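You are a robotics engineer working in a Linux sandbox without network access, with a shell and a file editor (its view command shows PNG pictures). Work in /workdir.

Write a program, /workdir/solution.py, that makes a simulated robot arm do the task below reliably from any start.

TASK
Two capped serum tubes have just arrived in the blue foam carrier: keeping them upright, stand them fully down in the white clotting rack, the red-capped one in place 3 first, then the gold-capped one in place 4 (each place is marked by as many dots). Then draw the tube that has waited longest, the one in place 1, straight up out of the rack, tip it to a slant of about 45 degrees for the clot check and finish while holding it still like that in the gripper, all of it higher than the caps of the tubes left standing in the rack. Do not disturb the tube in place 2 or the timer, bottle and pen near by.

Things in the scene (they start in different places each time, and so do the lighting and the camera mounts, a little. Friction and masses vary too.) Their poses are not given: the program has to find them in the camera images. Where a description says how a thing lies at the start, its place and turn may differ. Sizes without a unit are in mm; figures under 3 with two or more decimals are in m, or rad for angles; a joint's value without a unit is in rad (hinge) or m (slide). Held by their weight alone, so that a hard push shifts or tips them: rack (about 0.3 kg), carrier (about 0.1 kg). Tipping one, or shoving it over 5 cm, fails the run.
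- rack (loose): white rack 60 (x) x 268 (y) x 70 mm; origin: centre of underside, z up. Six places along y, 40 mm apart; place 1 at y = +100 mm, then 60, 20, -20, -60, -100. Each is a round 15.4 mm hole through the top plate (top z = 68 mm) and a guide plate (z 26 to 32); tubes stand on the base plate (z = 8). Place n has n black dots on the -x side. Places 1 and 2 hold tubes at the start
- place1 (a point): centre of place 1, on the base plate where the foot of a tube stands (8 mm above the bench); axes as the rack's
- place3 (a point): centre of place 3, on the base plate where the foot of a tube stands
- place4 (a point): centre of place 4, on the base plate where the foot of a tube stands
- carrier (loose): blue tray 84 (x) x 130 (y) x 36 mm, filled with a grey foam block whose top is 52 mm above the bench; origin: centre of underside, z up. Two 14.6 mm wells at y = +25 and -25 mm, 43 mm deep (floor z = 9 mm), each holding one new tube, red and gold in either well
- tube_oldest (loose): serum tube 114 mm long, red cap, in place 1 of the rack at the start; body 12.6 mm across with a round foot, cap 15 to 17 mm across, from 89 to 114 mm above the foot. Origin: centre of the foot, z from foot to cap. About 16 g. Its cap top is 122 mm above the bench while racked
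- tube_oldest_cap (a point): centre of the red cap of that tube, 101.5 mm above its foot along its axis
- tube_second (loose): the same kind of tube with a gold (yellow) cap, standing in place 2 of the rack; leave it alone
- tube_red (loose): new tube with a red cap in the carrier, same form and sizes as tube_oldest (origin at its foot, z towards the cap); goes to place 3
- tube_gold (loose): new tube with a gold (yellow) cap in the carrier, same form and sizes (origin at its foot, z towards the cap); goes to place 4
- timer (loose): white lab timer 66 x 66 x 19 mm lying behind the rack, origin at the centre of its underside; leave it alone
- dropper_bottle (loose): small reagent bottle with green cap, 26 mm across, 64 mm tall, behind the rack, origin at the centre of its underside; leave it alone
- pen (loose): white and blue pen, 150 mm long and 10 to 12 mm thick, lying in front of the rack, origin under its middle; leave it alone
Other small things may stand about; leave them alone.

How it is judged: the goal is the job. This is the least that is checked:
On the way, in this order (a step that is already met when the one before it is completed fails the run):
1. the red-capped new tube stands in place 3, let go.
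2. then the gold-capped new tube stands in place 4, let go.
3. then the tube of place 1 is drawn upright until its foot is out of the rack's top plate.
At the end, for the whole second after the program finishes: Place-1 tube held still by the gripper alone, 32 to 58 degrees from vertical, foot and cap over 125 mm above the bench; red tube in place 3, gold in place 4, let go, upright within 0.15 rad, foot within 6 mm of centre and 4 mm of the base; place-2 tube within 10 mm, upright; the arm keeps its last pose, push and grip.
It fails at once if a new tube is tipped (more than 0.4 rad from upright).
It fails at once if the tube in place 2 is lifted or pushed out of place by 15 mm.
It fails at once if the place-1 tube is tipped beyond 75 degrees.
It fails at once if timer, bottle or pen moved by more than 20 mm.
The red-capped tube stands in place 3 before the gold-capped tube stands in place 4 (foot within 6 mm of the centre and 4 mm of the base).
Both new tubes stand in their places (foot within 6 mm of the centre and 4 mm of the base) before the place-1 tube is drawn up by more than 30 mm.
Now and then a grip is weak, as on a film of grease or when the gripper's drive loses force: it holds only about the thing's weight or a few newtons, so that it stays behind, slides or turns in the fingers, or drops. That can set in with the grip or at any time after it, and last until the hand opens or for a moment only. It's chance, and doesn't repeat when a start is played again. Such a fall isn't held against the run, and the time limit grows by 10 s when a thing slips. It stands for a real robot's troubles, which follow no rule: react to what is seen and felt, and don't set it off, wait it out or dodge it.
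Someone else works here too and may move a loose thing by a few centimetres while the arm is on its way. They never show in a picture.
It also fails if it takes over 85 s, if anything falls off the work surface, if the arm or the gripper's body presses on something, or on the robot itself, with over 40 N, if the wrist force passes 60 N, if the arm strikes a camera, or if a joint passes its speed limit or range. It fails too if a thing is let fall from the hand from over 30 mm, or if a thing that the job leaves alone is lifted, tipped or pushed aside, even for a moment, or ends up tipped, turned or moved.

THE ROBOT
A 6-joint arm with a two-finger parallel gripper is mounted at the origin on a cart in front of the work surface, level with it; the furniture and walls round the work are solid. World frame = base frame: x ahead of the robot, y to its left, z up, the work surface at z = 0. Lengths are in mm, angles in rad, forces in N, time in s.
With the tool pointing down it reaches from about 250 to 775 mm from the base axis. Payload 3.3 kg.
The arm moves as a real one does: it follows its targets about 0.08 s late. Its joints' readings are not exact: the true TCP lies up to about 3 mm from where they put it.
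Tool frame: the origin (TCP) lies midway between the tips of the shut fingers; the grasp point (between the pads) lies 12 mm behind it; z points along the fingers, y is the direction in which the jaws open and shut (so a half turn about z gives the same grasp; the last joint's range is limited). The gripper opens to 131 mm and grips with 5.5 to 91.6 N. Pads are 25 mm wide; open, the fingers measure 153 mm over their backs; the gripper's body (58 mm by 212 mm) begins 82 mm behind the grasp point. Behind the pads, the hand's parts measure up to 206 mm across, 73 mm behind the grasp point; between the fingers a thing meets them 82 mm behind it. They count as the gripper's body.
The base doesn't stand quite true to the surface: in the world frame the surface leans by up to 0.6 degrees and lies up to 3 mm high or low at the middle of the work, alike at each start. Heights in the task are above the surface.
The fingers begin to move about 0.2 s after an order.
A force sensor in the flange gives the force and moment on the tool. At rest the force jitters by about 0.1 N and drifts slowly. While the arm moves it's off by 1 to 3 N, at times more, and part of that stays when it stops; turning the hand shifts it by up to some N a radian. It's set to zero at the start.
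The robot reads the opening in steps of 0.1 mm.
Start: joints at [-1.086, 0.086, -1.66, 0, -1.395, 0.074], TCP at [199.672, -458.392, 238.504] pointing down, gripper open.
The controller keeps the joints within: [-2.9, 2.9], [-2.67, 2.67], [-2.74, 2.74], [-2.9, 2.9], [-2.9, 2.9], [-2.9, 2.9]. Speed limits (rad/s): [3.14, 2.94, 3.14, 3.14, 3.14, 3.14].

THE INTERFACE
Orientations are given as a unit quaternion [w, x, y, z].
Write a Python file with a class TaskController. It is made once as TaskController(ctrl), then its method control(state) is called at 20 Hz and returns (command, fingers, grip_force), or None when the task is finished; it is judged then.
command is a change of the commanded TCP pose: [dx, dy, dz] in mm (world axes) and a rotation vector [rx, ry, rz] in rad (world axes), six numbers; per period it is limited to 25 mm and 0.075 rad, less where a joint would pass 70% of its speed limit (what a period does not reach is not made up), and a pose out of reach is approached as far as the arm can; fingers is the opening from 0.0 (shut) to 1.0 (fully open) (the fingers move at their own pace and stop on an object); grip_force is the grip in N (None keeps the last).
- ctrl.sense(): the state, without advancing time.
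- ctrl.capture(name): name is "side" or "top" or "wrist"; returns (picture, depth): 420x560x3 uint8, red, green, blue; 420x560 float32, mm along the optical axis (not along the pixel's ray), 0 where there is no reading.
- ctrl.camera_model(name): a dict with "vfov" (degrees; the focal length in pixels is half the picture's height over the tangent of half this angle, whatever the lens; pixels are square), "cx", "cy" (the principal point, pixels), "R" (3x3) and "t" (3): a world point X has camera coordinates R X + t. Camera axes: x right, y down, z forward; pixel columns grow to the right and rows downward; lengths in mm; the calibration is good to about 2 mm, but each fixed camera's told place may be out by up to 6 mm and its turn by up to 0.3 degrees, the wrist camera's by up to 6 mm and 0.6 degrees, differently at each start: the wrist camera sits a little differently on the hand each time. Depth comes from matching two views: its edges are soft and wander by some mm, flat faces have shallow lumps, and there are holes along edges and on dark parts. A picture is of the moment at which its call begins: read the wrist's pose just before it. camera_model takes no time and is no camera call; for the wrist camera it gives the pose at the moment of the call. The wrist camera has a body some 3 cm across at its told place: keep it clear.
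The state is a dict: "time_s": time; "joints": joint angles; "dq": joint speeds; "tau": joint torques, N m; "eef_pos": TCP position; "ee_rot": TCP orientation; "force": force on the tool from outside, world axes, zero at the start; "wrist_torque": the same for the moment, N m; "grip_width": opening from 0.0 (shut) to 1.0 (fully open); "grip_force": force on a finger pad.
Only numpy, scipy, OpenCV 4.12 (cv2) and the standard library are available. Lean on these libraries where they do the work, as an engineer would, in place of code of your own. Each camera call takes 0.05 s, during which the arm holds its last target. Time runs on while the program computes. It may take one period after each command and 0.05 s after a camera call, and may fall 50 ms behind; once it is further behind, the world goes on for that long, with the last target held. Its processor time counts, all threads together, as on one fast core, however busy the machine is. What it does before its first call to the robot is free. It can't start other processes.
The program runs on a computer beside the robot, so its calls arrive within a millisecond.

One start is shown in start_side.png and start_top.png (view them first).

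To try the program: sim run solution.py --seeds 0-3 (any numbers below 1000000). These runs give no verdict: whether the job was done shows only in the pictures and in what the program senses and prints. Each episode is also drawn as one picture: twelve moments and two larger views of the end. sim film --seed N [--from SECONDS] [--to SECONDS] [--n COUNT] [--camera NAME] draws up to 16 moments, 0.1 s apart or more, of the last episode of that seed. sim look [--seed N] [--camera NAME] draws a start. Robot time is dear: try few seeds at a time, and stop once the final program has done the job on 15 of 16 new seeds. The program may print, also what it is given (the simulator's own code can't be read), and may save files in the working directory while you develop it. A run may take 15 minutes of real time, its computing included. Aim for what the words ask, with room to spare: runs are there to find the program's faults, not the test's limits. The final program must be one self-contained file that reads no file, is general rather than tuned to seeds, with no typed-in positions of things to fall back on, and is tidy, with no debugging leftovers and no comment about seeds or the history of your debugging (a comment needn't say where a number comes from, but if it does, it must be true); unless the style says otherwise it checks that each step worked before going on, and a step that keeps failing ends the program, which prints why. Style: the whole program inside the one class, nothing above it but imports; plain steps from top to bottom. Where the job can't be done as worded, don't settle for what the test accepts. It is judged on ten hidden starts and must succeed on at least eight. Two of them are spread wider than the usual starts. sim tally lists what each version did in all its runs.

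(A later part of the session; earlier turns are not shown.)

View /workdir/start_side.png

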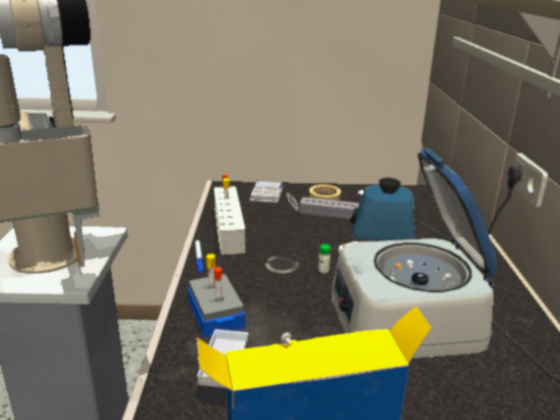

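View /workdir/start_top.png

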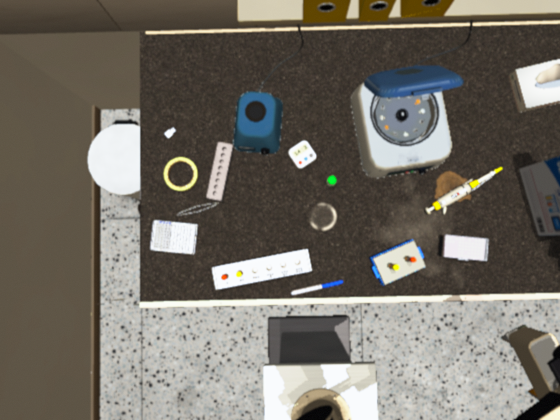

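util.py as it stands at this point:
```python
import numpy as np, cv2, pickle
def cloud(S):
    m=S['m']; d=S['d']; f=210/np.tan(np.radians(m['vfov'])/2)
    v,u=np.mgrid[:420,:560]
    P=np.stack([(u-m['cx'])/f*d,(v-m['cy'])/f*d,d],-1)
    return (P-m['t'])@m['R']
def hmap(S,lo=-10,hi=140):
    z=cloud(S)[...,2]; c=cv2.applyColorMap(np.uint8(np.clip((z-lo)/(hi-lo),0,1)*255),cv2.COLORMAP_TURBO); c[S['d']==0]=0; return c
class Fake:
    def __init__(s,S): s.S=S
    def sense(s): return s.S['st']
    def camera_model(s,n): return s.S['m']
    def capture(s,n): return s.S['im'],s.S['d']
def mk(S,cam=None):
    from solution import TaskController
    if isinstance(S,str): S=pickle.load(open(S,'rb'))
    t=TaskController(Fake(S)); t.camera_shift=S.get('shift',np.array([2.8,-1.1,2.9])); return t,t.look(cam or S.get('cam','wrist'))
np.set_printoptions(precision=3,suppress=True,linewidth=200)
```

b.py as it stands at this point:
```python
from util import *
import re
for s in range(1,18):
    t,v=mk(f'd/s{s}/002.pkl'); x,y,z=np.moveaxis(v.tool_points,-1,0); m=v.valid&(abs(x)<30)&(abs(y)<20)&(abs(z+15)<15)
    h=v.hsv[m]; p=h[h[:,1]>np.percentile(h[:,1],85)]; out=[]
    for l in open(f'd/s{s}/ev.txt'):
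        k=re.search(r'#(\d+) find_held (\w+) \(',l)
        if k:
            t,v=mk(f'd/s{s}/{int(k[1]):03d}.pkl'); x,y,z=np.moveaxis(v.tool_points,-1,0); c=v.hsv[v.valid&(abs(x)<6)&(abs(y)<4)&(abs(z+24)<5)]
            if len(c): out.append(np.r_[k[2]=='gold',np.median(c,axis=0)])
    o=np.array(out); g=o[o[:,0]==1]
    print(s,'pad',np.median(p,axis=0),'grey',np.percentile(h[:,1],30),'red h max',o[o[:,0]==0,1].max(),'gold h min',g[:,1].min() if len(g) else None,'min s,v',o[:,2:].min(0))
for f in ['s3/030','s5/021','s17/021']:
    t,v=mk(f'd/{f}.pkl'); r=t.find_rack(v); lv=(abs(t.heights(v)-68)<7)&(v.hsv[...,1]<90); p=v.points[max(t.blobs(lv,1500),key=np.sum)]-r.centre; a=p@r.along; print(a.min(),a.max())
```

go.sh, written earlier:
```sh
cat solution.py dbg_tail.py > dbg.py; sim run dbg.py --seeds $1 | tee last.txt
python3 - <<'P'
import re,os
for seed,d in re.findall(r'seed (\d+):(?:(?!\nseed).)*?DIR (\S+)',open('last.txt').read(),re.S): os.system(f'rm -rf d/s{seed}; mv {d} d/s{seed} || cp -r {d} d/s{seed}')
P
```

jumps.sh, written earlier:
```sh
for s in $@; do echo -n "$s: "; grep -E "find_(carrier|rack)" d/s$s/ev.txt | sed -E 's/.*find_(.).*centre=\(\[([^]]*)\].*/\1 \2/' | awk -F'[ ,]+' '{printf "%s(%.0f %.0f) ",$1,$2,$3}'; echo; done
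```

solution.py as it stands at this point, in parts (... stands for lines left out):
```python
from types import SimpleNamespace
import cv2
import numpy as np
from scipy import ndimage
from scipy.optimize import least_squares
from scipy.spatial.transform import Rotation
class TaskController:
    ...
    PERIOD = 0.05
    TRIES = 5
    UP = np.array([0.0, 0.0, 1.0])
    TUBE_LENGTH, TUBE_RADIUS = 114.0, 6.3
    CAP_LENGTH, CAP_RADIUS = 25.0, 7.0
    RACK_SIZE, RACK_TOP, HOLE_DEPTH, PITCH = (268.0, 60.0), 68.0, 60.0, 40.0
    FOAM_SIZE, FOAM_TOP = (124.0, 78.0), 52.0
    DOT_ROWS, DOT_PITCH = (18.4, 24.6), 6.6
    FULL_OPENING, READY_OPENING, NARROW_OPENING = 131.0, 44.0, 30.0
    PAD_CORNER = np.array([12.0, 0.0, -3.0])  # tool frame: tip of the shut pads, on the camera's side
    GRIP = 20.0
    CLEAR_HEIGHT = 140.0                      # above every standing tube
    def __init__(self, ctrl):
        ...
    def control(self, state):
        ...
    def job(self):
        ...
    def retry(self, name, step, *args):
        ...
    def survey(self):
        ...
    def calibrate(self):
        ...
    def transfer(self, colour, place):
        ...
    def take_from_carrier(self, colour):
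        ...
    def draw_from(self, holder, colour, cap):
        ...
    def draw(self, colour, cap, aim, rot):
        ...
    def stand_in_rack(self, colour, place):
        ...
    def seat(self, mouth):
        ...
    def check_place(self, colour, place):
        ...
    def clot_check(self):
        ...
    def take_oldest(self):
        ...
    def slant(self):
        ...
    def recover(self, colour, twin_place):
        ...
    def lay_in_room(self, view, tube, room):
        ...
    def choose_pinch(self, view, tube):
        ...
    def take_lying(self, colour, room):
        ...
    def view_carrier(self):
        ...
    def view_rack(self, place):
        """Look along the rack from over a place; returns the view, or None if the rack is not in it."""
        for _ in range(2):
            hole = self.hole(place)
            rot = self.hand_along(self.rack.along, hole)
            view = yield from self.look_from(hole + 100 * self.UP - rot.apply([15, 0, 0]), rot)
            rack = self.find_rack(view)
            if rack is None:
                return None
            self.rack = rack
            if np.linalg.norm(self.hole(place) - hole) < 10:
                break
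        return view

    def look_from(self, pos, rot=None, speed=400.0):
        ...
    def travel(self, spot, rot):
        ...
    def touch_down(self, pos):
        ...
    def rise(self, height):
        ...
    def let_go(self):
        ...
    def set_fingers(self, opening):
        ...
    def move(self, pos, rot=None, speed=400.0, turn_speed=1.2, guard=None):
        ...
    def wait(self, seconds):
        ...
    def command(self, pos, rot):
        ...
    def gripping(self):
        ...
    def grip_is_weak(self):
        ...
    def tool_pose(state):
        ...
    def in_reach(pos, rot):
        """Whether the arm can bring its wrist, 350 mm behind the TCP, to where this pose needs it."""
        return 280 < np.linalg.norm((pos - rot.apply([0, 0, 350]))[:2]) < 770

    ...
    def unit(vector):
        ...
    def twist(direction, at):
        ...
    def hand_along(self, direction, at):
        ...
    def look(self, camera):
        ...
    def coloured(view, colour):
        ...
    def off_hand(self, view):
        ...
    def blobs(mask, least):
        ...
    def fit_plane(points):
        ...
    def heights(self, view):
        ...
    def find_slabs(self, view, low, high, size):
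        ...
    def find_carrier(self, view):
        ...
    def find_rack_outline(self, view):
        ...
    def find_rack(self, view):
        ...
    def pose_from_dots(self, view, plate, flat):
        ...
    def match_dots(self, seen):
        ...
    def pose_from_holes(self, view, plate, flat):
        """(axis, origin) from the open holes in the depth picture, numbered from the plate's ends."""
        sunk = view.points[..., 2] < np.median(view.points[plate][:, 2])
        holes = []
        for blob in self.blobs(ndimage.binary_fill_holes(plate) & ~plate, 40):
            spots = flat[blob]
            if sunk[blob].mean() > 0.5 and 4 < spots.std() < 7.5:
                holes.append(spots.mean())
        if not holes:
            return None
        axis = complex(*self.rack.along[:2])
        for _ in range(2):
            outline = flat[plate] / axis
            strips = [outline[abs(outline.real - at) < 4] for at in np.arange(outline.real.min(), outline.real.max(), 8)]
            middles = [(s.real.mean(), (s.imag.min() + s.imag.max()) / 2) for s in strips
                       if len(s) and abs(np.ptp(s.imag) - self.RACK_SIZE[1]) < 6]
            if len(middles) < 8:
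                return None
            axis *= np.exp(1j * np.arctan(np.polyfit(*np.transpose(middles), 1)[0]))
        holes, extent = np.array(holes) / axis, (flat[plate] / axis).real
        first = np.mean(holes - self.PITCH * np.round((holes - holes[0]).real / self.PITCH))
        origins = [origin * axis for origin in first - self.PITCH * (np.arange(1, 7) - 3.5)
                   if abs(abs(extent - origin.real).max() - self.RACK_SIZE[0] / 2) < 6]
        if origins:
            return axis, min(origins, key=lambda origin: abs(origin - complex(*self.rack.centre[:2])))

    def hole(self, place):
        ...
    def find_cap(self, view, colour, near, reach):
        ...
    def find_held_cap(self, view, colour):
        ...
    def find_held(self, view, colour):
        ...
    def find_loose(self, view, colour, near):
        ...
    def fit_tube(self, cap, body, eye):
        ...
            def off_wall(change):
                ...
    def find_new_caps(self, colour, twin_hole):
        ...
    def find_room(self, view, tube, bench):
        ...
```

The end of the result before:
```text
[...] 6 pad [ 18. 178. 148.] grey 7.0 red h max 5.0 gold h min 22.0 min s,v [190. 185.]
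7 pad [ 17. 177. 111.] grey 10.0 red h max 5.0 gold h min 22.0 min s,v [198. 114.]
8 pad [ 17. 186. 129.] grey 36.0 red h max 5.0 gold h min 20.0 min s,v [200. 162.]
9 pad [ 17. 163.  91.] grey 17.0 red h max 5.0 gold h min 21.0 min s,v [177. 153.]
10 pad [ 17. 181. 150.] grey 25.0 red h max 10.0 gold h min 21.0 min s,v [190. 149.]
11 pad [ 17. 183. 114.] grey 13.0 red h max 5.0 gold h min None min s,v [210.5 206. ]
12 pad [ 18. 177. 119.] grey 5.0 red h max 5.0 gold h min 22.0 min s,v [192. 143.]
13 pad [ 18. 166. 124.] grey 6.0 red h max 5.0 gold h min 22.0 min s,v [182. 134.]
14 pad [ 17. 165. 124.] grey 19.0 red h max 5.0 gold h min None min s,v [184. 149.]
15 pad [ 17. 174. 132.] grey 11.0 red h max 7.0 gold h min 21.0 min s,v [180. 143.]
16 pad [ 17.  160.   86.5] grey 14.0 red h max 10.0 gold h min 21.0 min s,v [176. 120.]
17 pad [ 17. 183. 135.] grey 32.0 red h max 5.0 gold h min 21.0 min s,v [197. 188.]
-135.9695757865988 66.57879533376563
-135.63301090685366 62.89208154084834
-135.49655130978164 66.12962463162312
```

```bash
cd /workdir; sed -i 's/hole + 100 \* self.UP - rot.apply(\[15, 0, 0\])/hole + 115 * self.UP - rot.apply([5, 0, 0])/' solution.py
echo "1 2.75 0.5 21" > fault.txt; bash go.sh 11; echo "9 2.3 0.5 19 x" > fault.txt; bash go.sh 14; echo "1 2.55 0.5 21" > fault.txt; bash go.sh 18; rm fault.txt; sim tally | tail -2; grep -E "loose|new_caps" d/s11/ev.txt d/s18/ev.txt
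```

```bash
cd /workdir; sed -n 1,400p solution.py; awk 'length>120{print FILENAME": "FNR" "length}' solution.py; wc -l solution.py
```

```text
seed 11: ran (32.15 s)
  peaks (forces smoothed over 0.04 s; joint_speed as a share of its limit): {'wrist_N': 4.91, 'joint_speed': 0.4}
  printed:
    DIR d/r18531_70
    Trouble with racking the red tube: the tube is not seen in the fingers
    Done: both new tubes are racked and the oldest is held at a slant.
seed 11 drawn, picture: /workdir/pics/film_27_11.png
1 run
seed 14: ran (56.5 s)
  peaks (forces smoothed over 0.04 s; joint_speed as a share of its limit): {'wrist_N': 4.75, 'joint_speed': 0.48}
  printed:
    DIR d/r18578_33
    Trouble with the clot check: the tube did not come up with the fingers
    Trouble with the clot check: injected
    Done: both new tubes are racked and the oldest is held at a slant.
seed 14 drawn, picture: /workdir/pics/film_28_14.png
1 run
seed 18: ran (66.15 s, 0.1 s of it while the program computed)
  peaks (forces smoothed over 0.04 s; joint_speed as a share of its limit): {'wrist_N': 16.39, 'joint_speed': 0.49}
  printed:
    DIR d/r18659_129
    Trouble with racking the red tube: the tube is not seen in the fingers
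    The red-capped tube fell; picking it up.
    Done: both new tubes are racked and the oldest is held at a slant.
seed 18 drawn, picture: /workdir/pics/film_29_18.png
1 run
version 9, dbg.py: 3 runs, on seeds 11,14,18; peak wrist force 16 N, highest fall 99 mm, largest shift of a thing to be left alone 22 mm
The program as it stands hasn't run.
d/s18/ev.txt:12.90 #13 find_new_caps red [([404.1 , 232.85,  -8.64])] w44.0 f0.0 
d/s18/ev.txt:16.05 #14 find_loose red (top=([398.31, 234.17,   5.26]), axis=([-0.06,  1.  ,  0.02]), foot=([405.19, 120.4 ,   3.26])) w44.0 f0.0 
d/s18/ev.txt:27.90 #15 find_loose red (top=([387.79, 329.59,   5.6 ]), axis=([-0.82,  0.57,  0.03]), foot=([481.65, 264.97,   2.58])) w44.0 f0.0
```

```text
from types import SimpleNamespace

import cv2
import numpy as np
from scipy import ndimage
from scipy.optimize import least_squares
from scipy.spatial.transform import Rotation


class TaskController:
    """Racks two new serum tubes, then draws the oldest and holds it at a slant.

    Lengths are in mm, angles in rad, forces in N. Each step is a generator
    that yields one command per control period, and returns None if it worked
    or else a few words on what went wrong.
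    """

    PERIOD = 0.05
    TRIES = 5
    UP = np.array([0.0, 0.0, 1.0])

    TUBE_LENGTH, TUBE_RADIUS = 114.0, 6.3
    CAP_LENGTH, CAP_RADIUS = 25.0, 7.0
    RACK_SIZE, RACK_TOP, HOLE_DEPTH, PITCH = (268.0, 60.0), 68.0, 60.0, 40.0
    FOAM_SIZE, FOAM_TOP = (124.0, 78.0), 52.0
    DOT_ROWS, DOT_PITCH = (18.4, 24.6), 6.6

    FULL_OPENING, READY_OPENING, NARROW_OPENING = 131.0, 44.0, 30.0
    PAD_CORNER = np.array([12.0, 0.0, -3.0])  # tool frame: tip of the shut pads, on the camera's side
    GRIP = 20.0
    CLEAR_HEIGHT = 140.0                      # above every standing tube

    def __init__(self, ctrl):
        cv2.setNumThreads(1)
        self.ctrl = ctrl
        self.state = ctrl.sense()
        self.home = self.tool_pose(self.state)
        self.pos, self.rot = self.home        # the commanded pose
        self.opening = 0.0
        self.camera_shift = np.zeros(3)
        self.rack = self.carrier = self.first_overview = self.overview = None
        self.lifted = False                   # the tube being worked on may have left its holder
        self.steps = self.job()

    def control(self, state):
        self.state = state
        try:
            return next(self.steps, None)
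        except RuntimeError as reason:
            print(f"Stopped: {reason}")
            return None

    # ------------------------------------------------------------- the job

    def job(self):
        yield from self.retry("finding the rack and the carrier", self.survey)
        yield from self.retry("calibrating the wrist camera", self.calibrate)
        yield from self.retry("racking the red tube", self.transfer, "red", 3)
        yield from self.retry("racking the gold tube", self.transfer, "gold", 4)
        yield from self.retry("the clot check", self.clot_check)
        print("Done: both new tubes are racked and the oldest is held at a slant.")

    def retry(self, name, step, *args):
        """Run a step until it works; end the program if it keeps failing."""
        self.lifted = False
        for _ in range(self.TRIES):
            trouble = yield from step(*args)
            if trouble is None:
                return
            print(f"Trouble with {name}: {trouble}")
        raise RuntimeError(f"{name} failed {self.TRIES} times: {trouble}")

    def survey(self):
        """Find the rack and the carrier roughly, from above, with the arm out of the way."""
        yield from self.move(*self.home)
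        self.overview = self.look("top")
        self.first_overview = self.first_overview or self.overview
        self.carrier = self.find_carrier(self.overview) or self.carrier
        self.rack = self.find_rack_outline(self.overview) or self.rack
        if self.carrier is None or self.rack is None:
            return "they are not both in the top camera's picture"

    def calibrate(self):
        """Correct the wrist camera's told place by where it sees the shut fingers."""
        view = yield from self.view_carrier()
        x, y, z = np.moveaxis(view.tool_points, -1, 0)
        face = view.valid & (abs(x - self.PAD_CORNER[0]) < 12) & (abs(y) < 15) & (abs(z + 30) < 15)
        fingers = view.valid & (abs(x) < 30) & (abs(y) < 20) & (abs(z + 10) < 25)
        pads = ndimage.binary_dilation(fingers, iterations=2) & (view.hsv[..., 1] > 100)
        pads &= abs(view.hsv[..., 0] - 18.0) < 6
        if face.sum() < 100 or pads.sum() < 40:
            return "the fingers are not in the picture"
        eye = view.rot.inv().apply(view.eye - view.pos)
        rays = view.rot.inv().apply(view.rays[pads])
        face_x = np.median(x[face])
        edge = eye + rays * (face_x - eye[0]) / rays[:, :1]
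        tip = np.array([face_x, edge[:, 1].mean(), np.percentile(edge[:, 2], 99)])
        self.camera_shift += self.PAD_CORNER - tip

    def transfer(self, colour, place):
        """Take one new tube from the carrier, or from where it fell, and stand it in its place."""
        if not self.gripping():
            self.opening = self.READY_OPENING
            if self.lifted and (yield from self.check_place(colour, place)) is None:
                return None
            trouble = yield from self.take_from_carrier(colour)
            if trouble:
                return trouble
        return (yield from self.stand_in_rack(colour, place))

    def take_from_carrier(self, colour):
        view = yield from self.view_carrier()
        carrier = self.find_carrier(view)
        self.carrier = carrier or self.carrier
        cap = carrier and self.find_cap(view, colour, carrier.centre, 38)
        if cap is not None:
            return (yield from self.draw_from(carrier, colour, cap))
        if self.lifted:
            return (yield from self.recover(colour, 1 if colour == "red" else 2))
        yield from self.survey()
        return "the tube is not seen in the carrier"

    def draw_from(self, holder, colour, cap):
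        """Draw a tube with the jaws across the row and over its centre line, which rights the tube."""
        across = np.cross(self.UP, holder.along)
        aim = cap - across * np.clip((cap - holder.centre) @ across, -4, 4)
        return (yield from self.draw(colour, cap, aim, self.hand_along(holder.along, cap)))

    def draw(self, colour, cap, aim, rot):
        """Grip a standing tube by its cap and pull it out along the fingers."""
        out = rot.apply([0, 0, -1])
        view = yield from self.look_from(aim + 12 * out, rot)
        if self.find_cap(view, colour, cap, 5) is None:
            return "the tube has been moved"
        seat = aim - self.CAP_LENGTH * out
        blocked = yield from self.move(seat, speed=65, guard=6)
        if blocked or self.find_cap(self.look("wrist"), colour, cap, 6) is None:
            yield from self.let_go()
            return "the fingers did not get round the cap"
        yield from self.set_fingers(0)
        before = self.find_held_cap(self.look("wrist"), colour)
        after = self.find_held_cap((yield from self.look_from(seat + 15 * out, speed=45)), colour)
        if before is None or after is None or self.grip_is_weak() or np.median(after[:, 2]) > np.median(before[:, 2]) + 3:
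            yield from self.move(seat, speed=45, guard=3)
            yield from self.let_go()
            return "the tube did not come up with the fingers"
        self.lifted = True
        yield from self.move(seat + (self.CLEAR_HEIGHT - 8) * out, speed=250)
        if not self.gripping():
            return "the tube slipped out of the fingers"

    def stand_in_rack(self, colour, place):
        """Steer the held tube's foot over its hole by eye, then seat it by feel."""
        tube = self.find_held(self.look("wrist"), colour)
        height = self.CLEAR_HEIGHT - self.RACK_TOP
        for _ in range(6):
            if tube is None:
                return "the tube is not seen in the fingers"
            rot = self.hand_along(self.rack.along, self.hole(place))
            rot = Rotation.align_vectors(self.UP, rot.apply(tube.axis))[0] * rot
            view = yield from self.look_from(self.hole(place) + height * self.UP - rot.apply(tube.foot), rot)
            tube, rack = self.find_held(view, colour), self.find_rack(view)
            if tube is None or rack is None:
                trouble = "the rack is not seen" if tube else "the tube is not seen in the fingers"
                break
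            self.rack = rack
            gap = view.pos + view.rot.apply(tube.foot) - self.hole(place)
            miss, low = np.linalg.norm(gap[:2]), gap[2] < 20
            trouble = "the tube does not line up with its hole"
            if low and miss < 2.5:
                trouble = yield from self.seat(view.pos - gap)
                break
            if low and miss > 12:
                break
            if miss < 12:
                height = 12
        if trouble:
            yield from self.rise(self.CLEAR_HEIGHT + self.TUBE_LENGTH - self.CAP_LENGTH)
            return trouble
        yield from self.let_go()
        return (yield from self.check_place(colour, place))

    def seat(self, mouth):
        """Lower the tube onto the base plate, from the hand position that has its foot in the hole's mouth."""
        yield from self.move(np.append(mouth[:2], min(self.pos[2], mouth[2] + 5)), speed=40)
        for depth, speed in ((8, 25), (self.HOLE_DEPTH - 4, 55)):
            if (yield from self.move(mouth - depth * self.UP, speed=speed, guard=5)):
                through_guide = mouth[2] - self.pos[2] > self.HOLE_DEPTH - 15
                return None if through_guide else "the tube met something on its way down"
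        yield from self.move(mouth - (self.HOLE_DEPTH + 3) * self.UP, speed=10, guard=2)

    def check_place(self, colour, place):
        """The tube must be seen standing fully down in its place."""
        view = yield from self.view_rack(place)
        cap = view and self.find_cap(view, colour, self.hole(place), 9)
        if cap is None:
            return f"no {colour} tube is seen standing in place {place}"
        if abs(cap[2] - self.hole(place)[2] - (self.TUBE_LENGTH - self.HOLE_DEPTH)) > 3.5:
            return f"the tube in place {place} is not fully down"

    def clot_check(self):
        """Draw the tube of place 1, tip it to 45 degrees and see that it stays so."""
        if not self.gripping():
            self.opening = self.READY_OPENING
            trouble = yield from self.take_oldest()
            if trouble:
                return trouble
        trouble = "the grip is weak" if self.grip_is_weak() else (yield from self.slant())
        if trouble and self.gripping():
            yield from self.stand_in_rack("red", 1)
        return trouble

    def take_oldest(self):
        view = yield from self.view_rack(1)
        cap = view and self.find_cap(view, "red", self.hole(1), 9)
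        if cap is not None:
            return (yield from self.draw_from(self.rack, "red", cap))
        if self.lifted:
            return (yield from self.recover("red", 3))
        yield from self.survey()
        return "the tube is not seen in place 1"

    def slant(self):
        """Swing the foot away from the robot about tool x, so that the tube rests on one pad."""
        tube = self.find_held(self.look("wrist"), "red")
        if tube is None:
            return "the tube is not seen in the fingers"
        outward = self.unit(self.pos * [1, 1, 0])
        hinge = np.cross(outward, self.UP)
        rot = self.hand_along(hinge, self.pos)
        axis = rot.apply(tube.axis)
        lean = np.arctan2(-axis @ outward, axis[2])
        swing = np.arccos(min(1, np.cos(np.pi / 4) / np.hypot(axis @ outward, axis[2]))) - lean
        pos = np.clip(self.pos @ outward, 520, 620) * outward + (self.CLEAR_HEIGHT + self.TUBE_LENGTH) * self.UP
        yield from self.move(pos, Rotation.from_rotvec(swing * hinge) * rot, turn_speed=0.9)
        first = self.find_held(self.look("wrist"), "red")
        yield from self.wait(0.6)
        view = self.look("wrist")
        tube = self.find_held(view, "red")
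        if first is None or tube is None:
            return "the tube is not seen in the fingers"
        if abs((tube.top - first.top) @ tube.axis) > 1.5 or np.linalg.norm(tube.foot - first.foot) > 5:
            return "the tube moves in the fingers"
        if abs(np.arccos(view.rot.apply(tube.axis)[2]) - np.pi / 4) > 0.15:
            return "the tube is at the wrong slant"
        if (view.pos + view.rot.apply(tube.foot))[2] < self.CLEAR_HEIGHT:
            return "the tube hangs too low"

    # ------------------------------------------------------------- after a fall

    def recover(self, colour, twin_place):
        """Find a fallen tube and take it by its cap. Another of its colour stands in twin_place."""
        yield from self.survey()
        for spot in self.find_new_caps(colour, self.hole(twin_place))[:2]:
            rot = self.hand_along(np.cross(spot, self.UP), spot)
            above = np.append(spot[:2] * min(1, 730 / np.linalg.norm(spot[:2])), self.CLEAR_HEIGHT + 40)
            view = yield from self.look_from(above - rot.apply([60, 0, 0]), rot)
            tube = self.find_loose(view, colour, spot)
            if tube is None:
                continue
            print(f"The {colour}-capped tube fell; picking it up.")
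            cap = self.find_cap(view, colour, tube.top, 10)
            if tube.axis[2] > 0.8 and cap is not None:
                rot = Rotation.align_vectors(tube.axis, self.UP)[0] * self.hand_along(self.rack.along, spot)
                return (yield from self.draw(colour, cap, tube.top + 5 * tube.axis, rot))
            bench = np.median((view.points[..., 2] - self.heights(view))[view.valid])
            room = self.find_room(self.overview, tube, bench)
            if room is None:
                raise RuntimeError("there is no free patch of bench on which to regrip the fallen tube")
            return ((yield from self.lay_in_room(view, tube, room))
                    or (yield from self.take_lying(colour, room)))
        return "the fallen tube is not found"

    def lay_in_room(self, view, tube, room):
        """Pinch a lying tube from above and lay it where the hand has room to lean."""
        reach, pinch, rot = self.choose_pinch(view, tube)
        axis = rot.inv().apply(tube.axis)
        sink = tube.top - reach * tube.axis - pinch
        self.opening = self.NARROW_OPENING
        yield from self.travel(pinch, rot)
        if not (yield from self.touch_down(pinch)):
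            yield from self.rise(self.CLEAR_HEIGHT)
            return "the fingers did not get round the fallen tube"
        yield from self.set_fingers(0)
        yield from self.rise(self.CLEAR_HEIGHT + 40)
        if not self.gripping():
            return "the fallen tube did not come up"
        rot = self.hand_along(-np.sign(axis[0]) * room.along, room.top)
        rot = Rotation.align_vectors(-room.along, rot.apply(axis))[0] * rot
        pinch = room.top + reach * room.along - sink
        yield from self.travel(pinch, rot)
        yield from self.touch_down(pinch)
        yield from self.set_fingers(self.NARROW_OPENING)
        yield from self.rise(self.CLEAR_HEIGHT)

    def choose_pinch(self, view, tube):
        """Where along a lying tube, and with what lean, the fingers and the hand clear everything seen."""
        near = view.points[self.off_hand(view)]
        things = np.vstack([near, self.overview.points[self.overview.valid & (self.overview.points[..., 2] > 85)]])
        things = things[(things[:, 2] > min(tube.top[2], tube.foot[2])) & (np.linalg.norm(things - tube.top, axis=1) < 300)]
        for lean in (0, 0.3, -0.3):
            rot = self.hand_along(-tube.axis, tube.top) * Rotation.from_euler("y", lean)
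            for reach in (55, 42, 70, 85, 100, 12):
                pinch = tube.top - reach * tube.axis - (3.5 - 10 * abs(lean)) * self.UP
                x, y, z = rot.inv().apply(things - pinch).T
                fingers = (abs(x) < 16) & (abs(y) > 12) & (abs(y) < 26 - z / 5) & (z < -3)
                body = (abs(x) < 35) & (abs(y) < 112) & (z < -83)
                if fingers.sum() < 20 and body.sum() < 8 and self.in_reach(pinch, rot):
                    return reach, pinch, rot
        raise RuntimeError("the fallen tube lies too close to other things to be picked up")

    def take_lying(self, colour, room):
        """Take a lying tube's cap with the hand at 45 degrees; leaning the other way then rights the tube."""
        self.opening = self.READY_OPENING
        yield from self.travel(room.top - 10 * room.along, self.hand_along(room.along, room.top))
        tube = self.find_loose((yield from self.look_from(self.pos)), colour, room.top)
        if tube is None:
            return "the tube is not seen where it was laid"
        rot = self.hand_along(-tube.axis, tube.top) * Rotation.from_euler("y", np.pi / 4)
        pinch = tube.top - 19 * tube.axis + 2 * self.UP
        yield from self.travel(pinch, rot)
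        yield from self.touch_down(pinch)
        yield from self.set_fingers(0)
        yield from self.rise(self.CLEAR_HEIGHT + self.TUBE_LENGTH)
        yield from self.move(self.pos, self.hand_along(room.along, room.top))
        if not self.gripping():
            return "the fallen tube did not come up"

    # ------------------------------------------------------------- moving

    def view_carrier(self):
        rot = self.hand_along(self.carrier.along, self.carrier.centre)
        return (yield from self.look_from(self.carrier.centre + 130 * self.UP - rot.apply([65, 0, 0]), rot))

    def view_rack(self, place):
        """Look along the rack from over a place; returns the view, or None if the rack is not in it."""
        for _ in range(2):
            hole = self.hole(place)
            rot = self.hand_along(self.rack.along, hole)
            view = yield from self.look_from(hole + 115 * self.UP - rot.apply([5, 0, 0]), rot)
            rack = self.find_rack(view)
            if rack is None:
                return None
            self.rack = rack
            if np.linalg.norm(self.hole(place) - hole) < 10:
                break
        return view

    def look_from(self, pos, rot=None, speed=400.0):
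        yield from self.move(pos, rot, speed)
        yield from self.wait(0.2)
        view = self.look("wrist")
        if np.linalg.norm(view.pos - self.pos) > 5 or (view.rot * self.rot.inv()).magnitude() > 0.03:
            self.pos, self.rot = view.pos, view.rot  # the controller has cut the move short
        return view

    def travel(self, spot, rot):
        """Go high over a spot, turning the hand the way round that the last joint allows."""
        goal = np.append(spot[:2], self.CLEAR_HEIGHT + 40)
        twists = self.twist(self.rot.apply([1, 0, 0]), self.pos), self.twist(rot.apply([1, 0, 0]), goal)
        if np.ptp(twists) > 2:
            half = (self.pos + goal) / 2
            yield from self.move(half, self.hand_along(Rotation.from_euler("z", np.mean(twists)).apply(half), half))
        yield from self.move(goal, rot)

    def touch_down(self, pos):
        """Go down gently to a spot just over the bench; returns whether the hand got there."""
        if ((yield from self.move(pos + 12 * self.UP, speed=130, guard=7))
                or (yield from self.move(pos, speed=18, guard=3))):
            yield from self.move(self.pos + 0.5 * self.UP)
        return self.pos[2] < pos[2] + 5

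    def rise(self, height):
        yield from self.move(np.append(self.pos[:2], max(self.pos[2], height)), speed=250)

    def let_go(self):
        yield from self.set_fingers(self.READY_OPENING)
        yield from self.rise(max(self.CLEAR_HEIGHT, self.pos[2] + 40))

    def set_fingers(self, opening):
        self.opening = opening
        yield from self.wait(0.35)
        for _ in range(20):
            before = self.state["grip_width"]
            yield from self.wait(0.1)
            if abs(self.state["grip_width"] - before) * self.FULL_OPENING < 0.25:
                return

    def move(self, pos, rot=None, speed=400.0, turn_speed=1.2, guard=None):
        """Move smoothly on a straight line; returns True if stopped by a push from below."""
        start, start_rot = self.pos, self.rot
        shift = pos - start
        turn = np.zeros(3) if rot is None else (rot * start_rot.inv()).as_rotvec()
        length, angle = np.linalg.norm(shift), np.linalg.norm(turn)
        duration = max(1.5 * length / speed, 1.5 * angle / turn_speed,
                       np.sqrt(length / 200), np.sqrt(angle), self.PERIOD)
        rest = self.state["force"][2]
        progress = np.linspace(0, 1, int(np.ceil(duration / self.PERIOD)) + 1)[1:]
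        # The arm lags behind its target, so a guarded move keeps watch a little longer.
        for u in np.append(progress, np.ones(3 if guard else 0)):
solution.py: 143 122
solution.py: 300 124
solution.py: 600 121
727 solution.py
```

```bash
cd /workdir; python3 - <<'E'
s=open('solution.py').read()
def rep(a,b):
    global s
    assert a in s,a
    s=s.replace(a,b)
rep("seat = aim","grasp = aim"); rep("move(seat","move(grasp"); rep("look_from(seat","look_from(grasp")
rep('''        if before is None or after is None or self.grip_is_weak() or np.median(after[:, 2]) > np.median(before[:, 2]) + 3:''','''        slid = before is None or after is None or np.median(after[:, 2]) > np.median(before[:, 2]) + 3
        if slid or self.grip_is_weak():''')
rep('''        things = things[(things[:, 2] > min(tube.top[2], tube.foot[2])) & (np.linalg.norm(things - tube.top, axis=1) < 300)]
''','''        things = things[(things[:, 2] > min(tube.top[2], tube.foot[2]))
                        & (np.linalg.norm(things - tube.top, axis=1) < 300)]
''')
rep("rot.apply(tube.axis))[0] * rot\n            view","rot.apply(tube.axis * [1, 0, 1]))[0] * rot\n            view")
rep("            rot = self.hand_along(self.rack.along, self.hole(place))\n","            # The pads keep the tube square to tool y; the hand leans to undo its turn between them.\n            rot = self.hand_along(self.rack.along, self.hole(place))\n")
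rep("its wrist, 350","its wrist, some 350")
rep("np.arange(outline.real.min(), outline.real.max(), 8)]","stations]")
rep("            strips = [","            stations = np.arange(outline.real.min(), outline.real.max(), 8)\n            strips = [")
open('solution.py','w').write(s)
E
python3 -c "
from util import *
import glob
F=[pickle.load(open(f,'rb')) for f in sorted(glob.glob('d/s18/*.pkl'))]
T=[cv2.resize(f['im'][130:340,130:410,::-1],(560,420)) for f in F if f['cam']=='top']
cv2.imwrite('m.png',np.hstack(T))"; awk '$7>8' d/s18/state.txt | cut -d' ' -f1-10 | head -3; sed -n '400,$p' solution.py | head -130
```

View /workdir/m.png

```text
25.65 400.19 321.61 5.70 -3.85 -1.63 19.25 14.09 20.39 0.00
25.70 400.28 321.66 5.45 -2.64 -0.35 17.62 14.22 20.11 0.00
25.75 400.32 321.69 5.48 -2.10 -0.13 16.68 14.22 20.09 0.00
        rest = self.state["force"][2]
        progress = np.linspace(0, 1, int(np.ceil(duration / self.PERIOD)) + 1)[1:]
        # The arm lags behind its target, so a guarded move keeps watch a little longer.
        for u in np.append(progress, np.ones(3 if guard else 0)):
            share = u * u * (3 - 2 * u)
            yield self.command(start + share * shift, Rotation.from_rotvec(share * turn) * start_rot)
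            if guard and self.state["force"][2] - rest > guard:
                yield self.command(np.append(self.pos[:2], self.state["eef_pos"][2] + 0.3), self.rot)
                return True
        return False

    def wait(self, seconds):
        for _ in range(round(seconds / self.PERIOD)):
            yield self.command(self.pos, self.rot)

    def command(self, pos, rot):
        change = np.append(pos - self.pos, (rot * self.rot.inv()).as_rotvec())
        self.pos, self.rot = pos, rot
        return change, self.opening / self.FULL_OPENING, self.GRIP

    def gripping(self):
        return self.opening == 0 and 10 < self.state["grip_width"] * self.FULL_OPENING < 18.5

    def grip_is_weak(self):
        return self.state["grip_force"] < self.GRIP / 2

    @staticmethod
    def tool_pose(state):
        return np.array(state["eef_pos"], float), Rotation.from_quat(state["ee_rot"], scalar_first=True)

    @staticmethod
    def in_reach(pos, rot):
        """Whether the arm can bring its wrist, some 350 mm behind the TCP, to where this pose needs it."""
        return 280 < np.linalg.norm((pos - rot.apply([0, 0, 350]))[:2]) < 770

    @staticmethod
    def unit(vector):
        return vector / np.linalg.norm(vector, axis=-1, keepdims=True)

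    @staticmethod
    def twist(direction, at):
        """The level angle from the arm's bearing to a direction."""
        return np.angle(complex(*direction[:2]) / complex(*at[:2]))

    def hand_along(self, direction, at):
        """Hand pointing down, tool x along a direction, or against it if the last joint needs that."""
        if abs(self.twist(direction, at)) > 2.7:
            direction = -direction
        return Rotation.from_euler("xz", [np.pi, np.arctan2(direction[1], direction[0])])

    # ------------------------------------------------------------- seeing

    def look(self, camera):
        """Take a picture, with each pixel's ray and point in the world and in the tool frame."""
        pos, rot = self.tool_pose(self.ctrl.sense())
        model = self.ctrl.camera_model(camera)
        picture, depth = self.ctrl.capture(camera)
        focal = depth.shape[0] / 2 / np.tan(np.radians(model["vfov"]) / 2)
        row, col = np.indices(depth.shape)
        turn = np.asarray(model["R"])
        rays = np.dstack([(col - model["cx"]) / focal, (row - model["cy"]) / focal,
                          np.ones(depth.shape)]) @ turn
        eye = -turn.T @ model["t"]
        if camera == "wrist":
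            eye = eye + rot.apply(self.camera_shift)
        points = eye + rays * depth[..., None]
        return SimpleNamespace(pos=pos, rot=rot, eye=eye, rays=rays, points=points, depth=depth, focal=focal,
                               valid=depth > 0, tool_points=(points - pos) @ rot.as_matrix(),
                               hsv=cv2.cvtColor(picture, cv2.COLOR_RGB2HSV))

    @staticmethod
    def coloured(view, colour):
        hue, saturation, value = cv2.split(view.hsv)
        hues = {"red": (hue < 14) | (hue > 172), "gold": (hue > 16) & (hue < 36),
                "blue": (hue > 102) & (hue < 122)}
        return hues[colour] & (saturation > np.where(value > 245, 55, 85)) & (value > 60)

    def off_hand(self, view):
        """The pixels that have a depth and do not show the open hand."""
        _, y, z = np.moveaxis(view.tool_points, -1, 0)
        hand = view.valid & (z < 5) & ((abs(y) > self.READY_OPENING / 2 - 4) | (z < -50))
        return view.valid & ~ndimage.binary_dilation(hand, iterations=3)

    @staticmethod
    def blobs(mask, least):
        count, labels, stats, _ = cv2.connectedComponentsWithStats(mask.astype(np.uint8))
        return [labels == i for i in range(1, count) if stats[i, cv2.CC_STAT_AREA] >= least]

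    @staticmethod
    def fit_plane(points):
        """(a, b, c) of the near-level plane z = a x + b y + c on which most of the points lie."""
        terms = np.column_stack([points[:, :2], np.ones(len(points))])
        plane = np.array([0, 0, np.median(points[:, 2])])
        for _ in range(4):
            error = abs(terms @ plane - points[:, 2])
            near = error <= 3 * np.median(error)
            plane = np.linalg.lstsq(terms[near], points[near, 2], rcond=None)[0]
        return plane

    def heights(self, view):
        """Each pixel's height above the bench."""
        sample = view.points[::5, ::5][view.valid[::5, ::5]]
        bench = self.fit_plane(sample[abs(sample[:, 2]) < 20])
        return view.points[..., 2] - view.points[..., :2] @ bench[:2] - bench[2]

    def find_slabs(self, view, low, high, size):
        """Rectangles of about this size between two heights: their centres and long axes."""
        height = cv2.medianBlur(np.where(view.valid, self.heights(view), 0).astype(np.float32), 5)
        for blob in self.blobs(ndimage.binary_opening((low < height) & (height < high), np.ones((3, 3))), 300):
            points = view.points[blob & view.valid]
            z = np.median(points[:, 2])
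            flat = view.eye + view.rays[blob] * (z - view.eye[2]) / view.rays[blob][:, 2:]
            _, sides, angle = cv2.minAreaRect(flat[:, :2].astype(np.float32))
            angle = np.radians(angle + 90 * (sides[0] < sides[1]))
            if np.allclose(sorted(sides, reverse=True), size, atol=18):
                axes = Rotation.from_euler("z", angle).as_matrix()
                centre = axes @ np.percentile(flat @ axes, [3, 97], axis=0).mean(axis=0)
                yield SimpleNamespace(centre=centre, along=axes[:, 0])

    def find_carrier(self, view):
        """The foam's top: a slab with a blue rim. Its axis points to the robot's right."""
        blue = view.points[self.coloured(view, "blue") & view.valid]
        for slab in self.find_slabs(view, self.FOAM_TOP - 9, self.FOAM_TOP + 6, self.FOAM_SIZE):
            if (np.linalg.norm(blue - slab.centre, axis=1) < 85).sum() > 15:
                slab.along *= -np.sign(np.cross(slab.centre, slab.along)[2])
                return slab

    def find_rack_outline(self, view):
        """The rack's top. Its axis points away from the end that holds tubes, towards place 6."""
        caps = view.points[(self.coloured(view, "red") | self.coloured(view, "gold")) & view.valid]
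```

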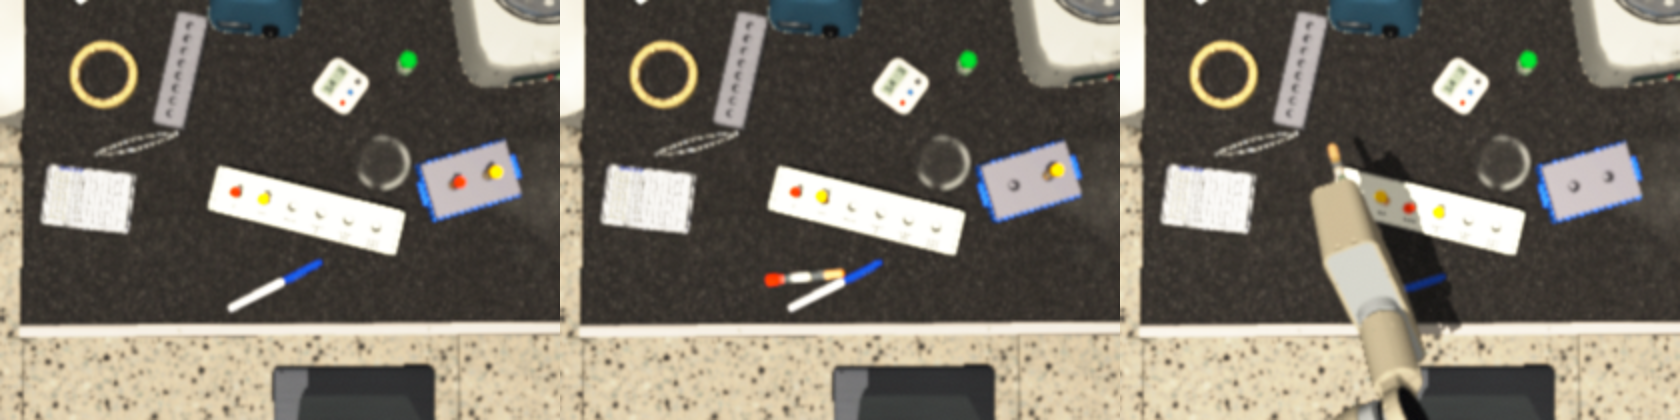

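```bash
cd /workdir; cat > b.py <<'E'
from util import *
from scipy import ndimage
for s in range(1,19):
  o=[]
  for f,lo,hi,k in((1,43,58,'find_carrier'),(3,43,58,'find_carrier'),(1,55,140,'find_rack_outline')):
    t,v=mk(f'd/s{s}/{f:03d}.pkl'); c=getattr(t,k)(v)
    h=cv2.medianBlur(np.where(v.valid,t.heights(v),0).astype('f4'),5)
    for b in t.blobs(ndimage.binary_opening((lo<h)&(h<hi),np.ones((3,3))),300):
        p=v.points[b&v.valid]
        if np.linalg.norm(np.median(p,0)-c.centre)<25:
            z=np.median(p[:,2]); fl=v.eye+v.rays[b]*(z-v.eye[2])/v.rays[b][:,2:]
            o+=[*sorted(cv2.minAreaRect(fl[:,:2].astype('f4'))[1]),np.median(h[b])]
    if f==1 and lo==43: o.append((np.linalg.norm(v.points[t.coloured(v,'blue')&v.valid]-c.centre,axis=1)<85).sum())
  print(s,np.round(o))
E
python3 b.py
```

```text
1 [ 74. 123.  52. 213.  78. 124.  52.  56. 263.  64.]
2 [ 75. 124.  51. 271.  78. 125.  52.  55. 260.  65.]
3 [ 70. 124.  51. 260.  79. 124.  52.  60. 265.  65.]
4 [ 78. 124.  51. 284.  78. 126.  52.  57. 266.  67.]
5 [ 75. 127.  53. 247.  78. 124.  52.  60. 260.  67.]
6 [ 72. 121.  52. 261.  79. 123.  52.  59. 259.  65.]
7 [ 75. 117.  50. 373.  78. 124.  52.  59. 261.  67.]
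8 [ 76. 123.  51. 206.  78. 124.  52.  58. 262.  65.]
9 [ 72. 122.  51. 225.  78. 126.  52.  57. 257.  65.]
10 [ 76. 128.  53. 246.  78. 124.  52.  56. 259.  66.]
11 [ 74. 127.  51. 348.  77. 123.  51.  59. 262.  65.]
12 [ 75. 123.  52. 299.  78. 123.  52.  57. 261.  65.]
13 [ 79. 122.  50. 249.  79. 125.  52.  56. 263.  66.]
14 [ 75. 119.  52. 253.  79. 124.  52.  56. 264.  64.]
15 [ 73. 125.  51. 239.  78. 124.  52.  58. 259.  66.]
16 [ 78. 124.  52. 255.  78. 125.  52.  57. 264.  64.]
17 [ 74. 121.  51. 233.  78. 125.  52.  56. 261.  65.]
18 [ 76. 128.  51. 310.  78. 125.  52.  59. 264.  66.]
```

```bash
cd /workdir; sed -i 's/size, atol=18/size, atol=24/' solution.py; sim run solution.py --seeds 100-107; sim tally | tail -1
```

```text
seed 100: ran (43.1 s)
  peaks (forces smoothed over 0.04 s; joint_speed as a share of its limit): {'wrist_N': 1.92, 'joint_speed': 0.52}
  printed:
    Trouble with racking the gold tube: the tube did not come up with the fingers
    Done: both new tubes are racked and the oldest is held at a slant.
seed 101: ran (36.05 s)
  peaks (forces smoothed over 0.04 s; joint_speed as a share of its limit): {'wrist_N': 3.42, 'joint_speed': 0.48}
  printed:
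    Done: both new tubes are racked and the oldest is held at a slant.
seed 102: ran (35.05 s)
  peaks (forces smoothed over 0.04 s; joint_speed as a share of its limit): {'wrist_N': 15.83, 'joint_speed': 0.37}
  printed:
    Done: both new tubes are racked and the oldest is held at a slant.
seed 103: ran (36.55 s)
  peaks (forces smoothed over 0.04 s; joint_speed as a share of its limit): {'wrist_N': 7.42, 'joint_speed': 0.34}
  printed:
    Done: both new tubes are racked and the oldest is held at a slant.
seed 104: ran (49.2 s)
  peaks (forces smoothed over 0.04 s; joint_speed as a share of its limit): {'wrist_N': 7.17, 'joint_speed': 0.39}
  printed:
    Trouble with racking the red tube: the tube did not come up with the fingers
    Trouble with racking the red tube: the tube did not come up with the fingers
    Done: both new tubes are racked and the oldest is held at a slant.
seed 105: ran (43.45 s)
  peaks (forces smoothed over 0.04 s; joint_speed as a share of its limit): {'wrist_N': 5.23, 'joint_speed': 0.35}
  printed:
    Trouble with the clot check: the tube did not come up with the fingers
    Done: both new tubes are racked and the oldest is held at a slant.
seed 106: ran (48.65 s)
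  peaks (forces smoothed over 0.04 s; joint_speed as a share of its limit): {'wrist_N': 5.68, 'joint_speed': 0.37}
  printed:
    Trouble with racking the red tube: the tube did not come up with the fingers
    Trouble with racking the red tube: the tube did not come up with the fingers
    Done: both new tubes are racked and the oldest is held at a slant.
seed 107: ran (36.0 s)
  peaks (forces smoothed over 0.04 s; joint_speed as a share of its limit): {'wrist_N': 5.88, 'joint_speed': 0.34}
  printed:
    Done: both new tubes are racked and the oldest is held at a slant.
seed 100 drawn, picture: /workdir/pics/film_37_100.png
seed 101 drawn, picture: /workdir/pics/film_37_101.png
seed 102 drawn, picture: /workdir/pics/film_37_102.png
seed 103 drawn, picture: /workdir/pics/film_37_103.png
seed 104 drawn, picture: /workdir/pics/film_37_104.png
seed 105 drawn, picture: /workdir/pics/film_37_105.png
seed 106 drawn, picture: /workdir/pics/film_37_106.png
seed 107 drawn, picture: /workdir/pics/film_37_107.png
8 run
version 10, solution.py as it stands: 8 runs, on seeds 100-107; peak wrist force 16 N, highest fall 0 mm, largest shift of a thing to be left alone 2 mm
```

```bash
cd /workdir; sim run solution.py --seeds 108-115 | grep -v drawn; sim tally | tail -1; python3 -c "
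import cv2,glob,numpy as np
I=[cv2.resize(cv2.imread(glob.glob(f'pics/film_*_{s}.png')[0])[676:,:600],(480,360)) for s in range(100,116)]
cv2.imwrite('m.png',np.vstack([np.hstack(I[i:i+4]) for i in range(0,16,4)]))"
```

View /workdir/m.png

```text
seed 108: ran (36.35 s)
  peaks (forces smoothed over 0.04 s; joint_speed as a share of its limit): {'wrist_N': 3.77, 'joint_speed': 0.39}
  printed:
    Done: both new tubes are racked and the oldest is held at a slant.
seed 109: ran (47.3 s)
  peaks (forces smoothed over 0.04 s; joint_speed as a share of its limit): {'wrist_N': 29.99, 'joint_speed': 0.38}
  printed:
    Trouble with racking the red tube: the tube did not come up with the fingers
    Trouble with racking the red tube: the tube did not come up with the fingers
    Done: both new tubes are racked and the oldest is held at a slant.
seed 110: ran (47.9 s)
  peaks (forces smoothed over 0.04 s; joint_speed as a share of its limit): {'wrist_N': 4.87, 'joint_speed': 0.34}
  printed:
    Trouble with the clot check: the tube did not come up with the fingers
    Trouble with the clot check: the tube did not come up with the fingers
    Done: both new tubes are racked and the oldest is held at a slant.
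seed 111: ran (35.65 s)
  peaks (forces smoothed over 0.04 s; joint_speed as a share of its limit): {'wrist_N': 4.28, 'joint_speed': 0.38}
  printed:
    Done: both new tubes are racked and the oldest is held at a slant.
seed 112: ran (37.2 s)
  peaks (forces smoothed over 0.04 s; joint_speed as a share of its limit): {'wrist_N': 7.55, 'joint_speed': 0.38}
  printed:
    Done: both new tubes are racked and the oldest is held at a slant.
seed 113: ran (35.85 s)
  peaks (forces smoothed over 0.04 s; joint_speed as a share of its limit): {'wrist_N': 5.56, 'joint_speed': 0.39}
  printed:
    Done: both new tubes are racked and the oldest is held at a slant.
seed 114: ran (36.1 s)
  peaks (forces smoothed over 0.04 s; joint_speed as a share of its limit): {'wrist_N': 6.35, 'joint_speed': 0.44}
  printed:
    Done: both new tubes are racked and the oldest is held at a slant.
seed 115: ran (42.15 s)
  peaks (forces smoothed over 0.04 s; joint_speed as a share of its limit): {'wrist_N': 6.39, 'joint_speed': 0.31}
  printed:
    Trouble with racking the gold tube: the tube did not come up with the fingers
    Done: both new tubes are racked and the oldest is held at a slant.
8 run
version 10, solution.py as it stands: 16 runs, on seeds 100-115; peak wrist force 30 N, highest fall 0 mm, largest shift of a thing to be left alone 4 mm
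```

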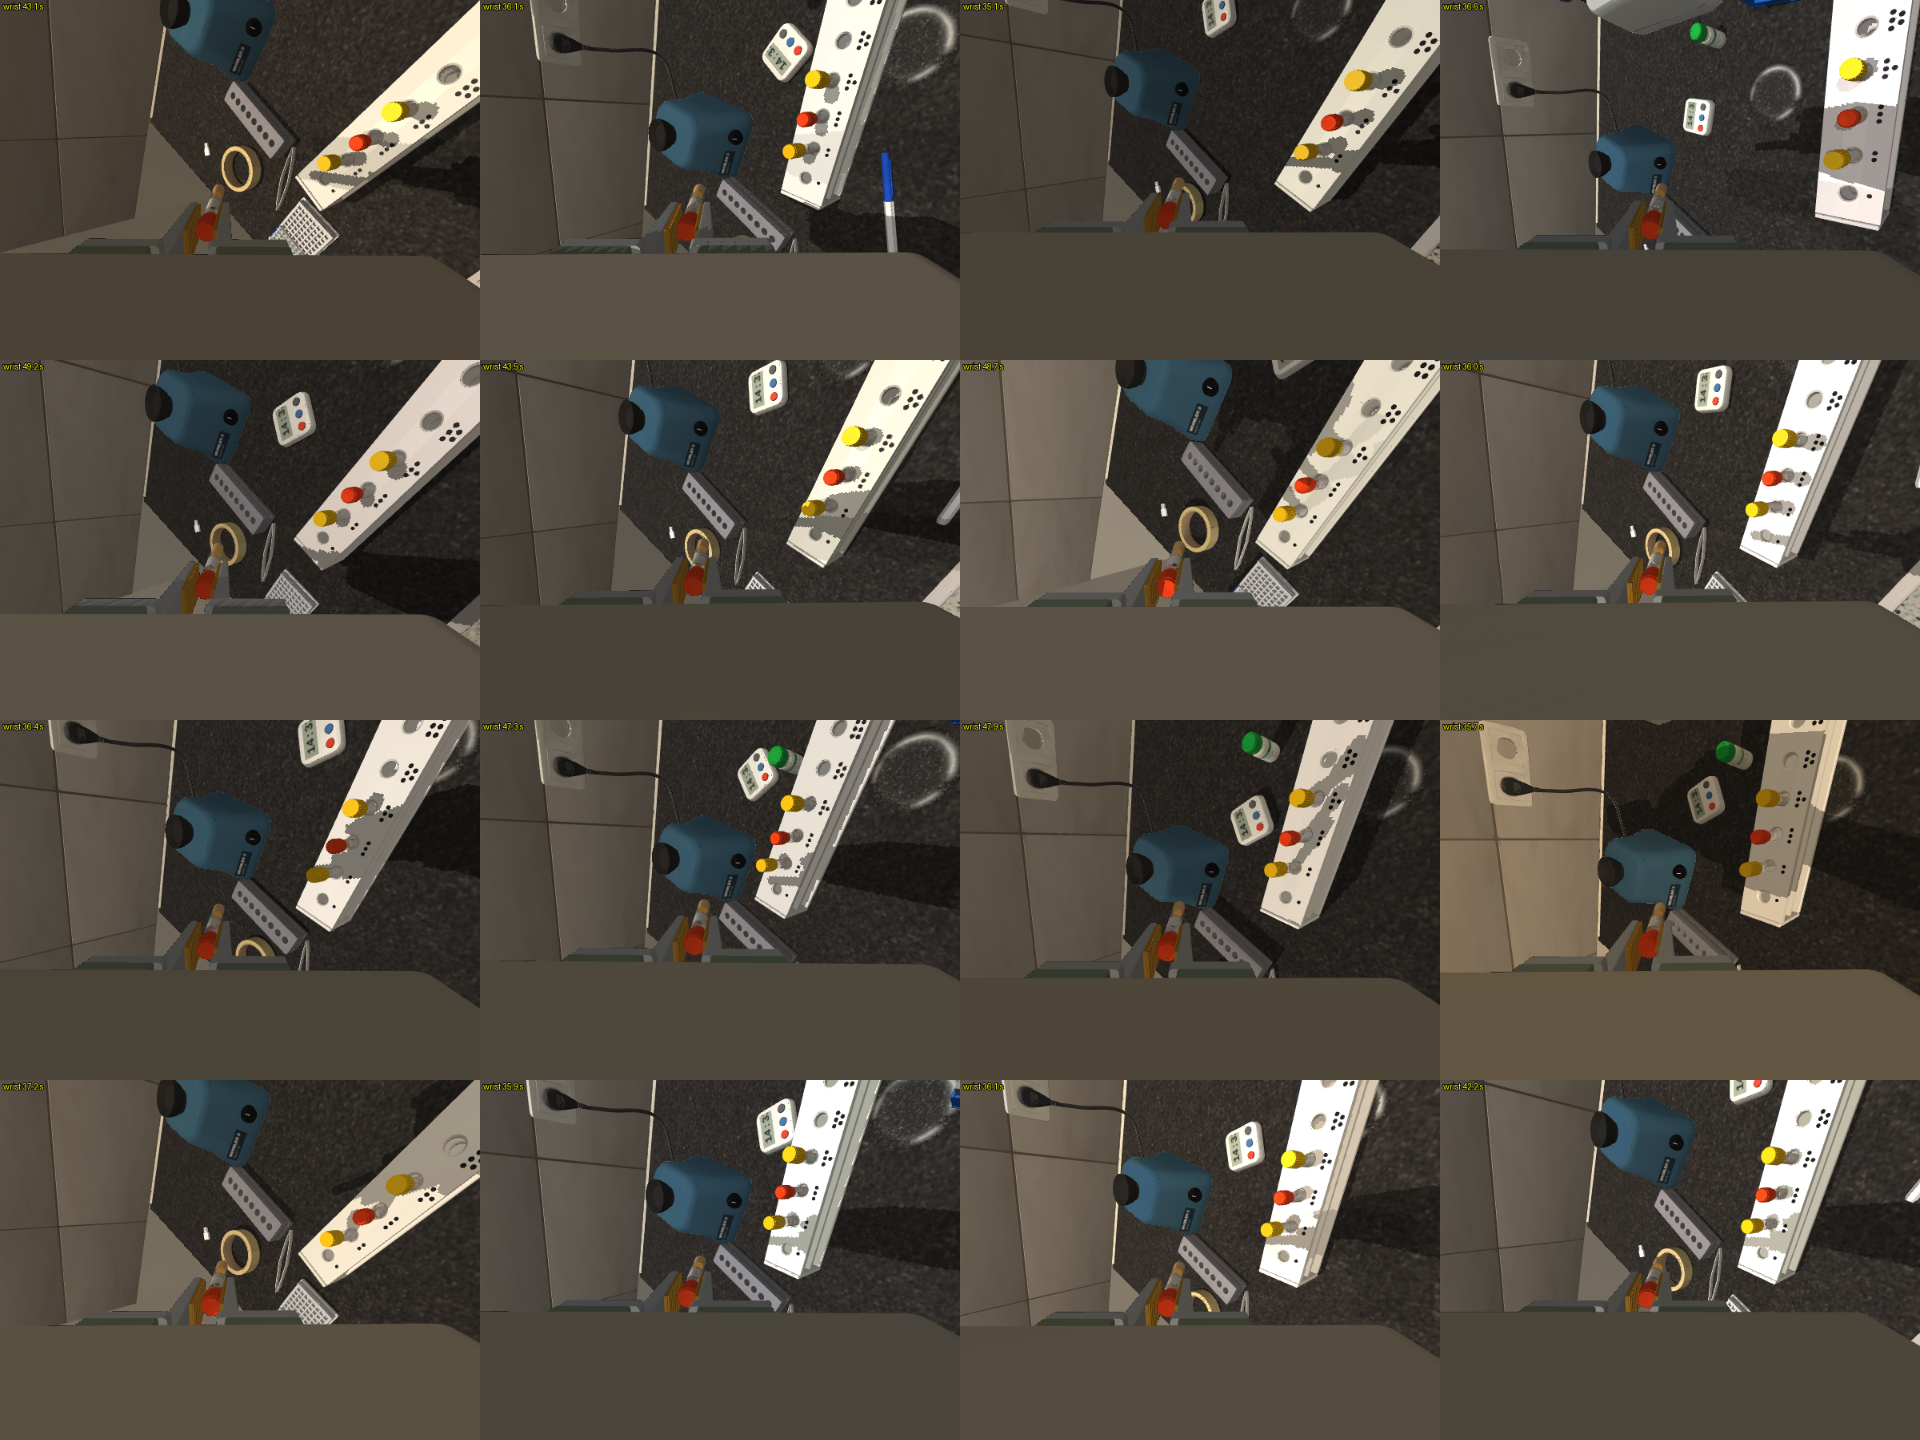

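```bash
cd /workdir; rm -rf d a.py b.py dbg.py dbg_tail.py fk.py go.sh jumps.sh last.txt m.png m2.png probe.py show.py util.py v4.py weak.py __pycache__; ls; grep -nEi "seed|debug|open\(" solution.py; sim tally | tail -1
```

```text
pics
solution.py
start_side.png
start_top.png
version 10, solution.py as it stands: 16 runs, on seeds 100-115; peak wrist force 30 N, highest fall 0 mm, largest shift of a thing to be left alone 4 mm
```

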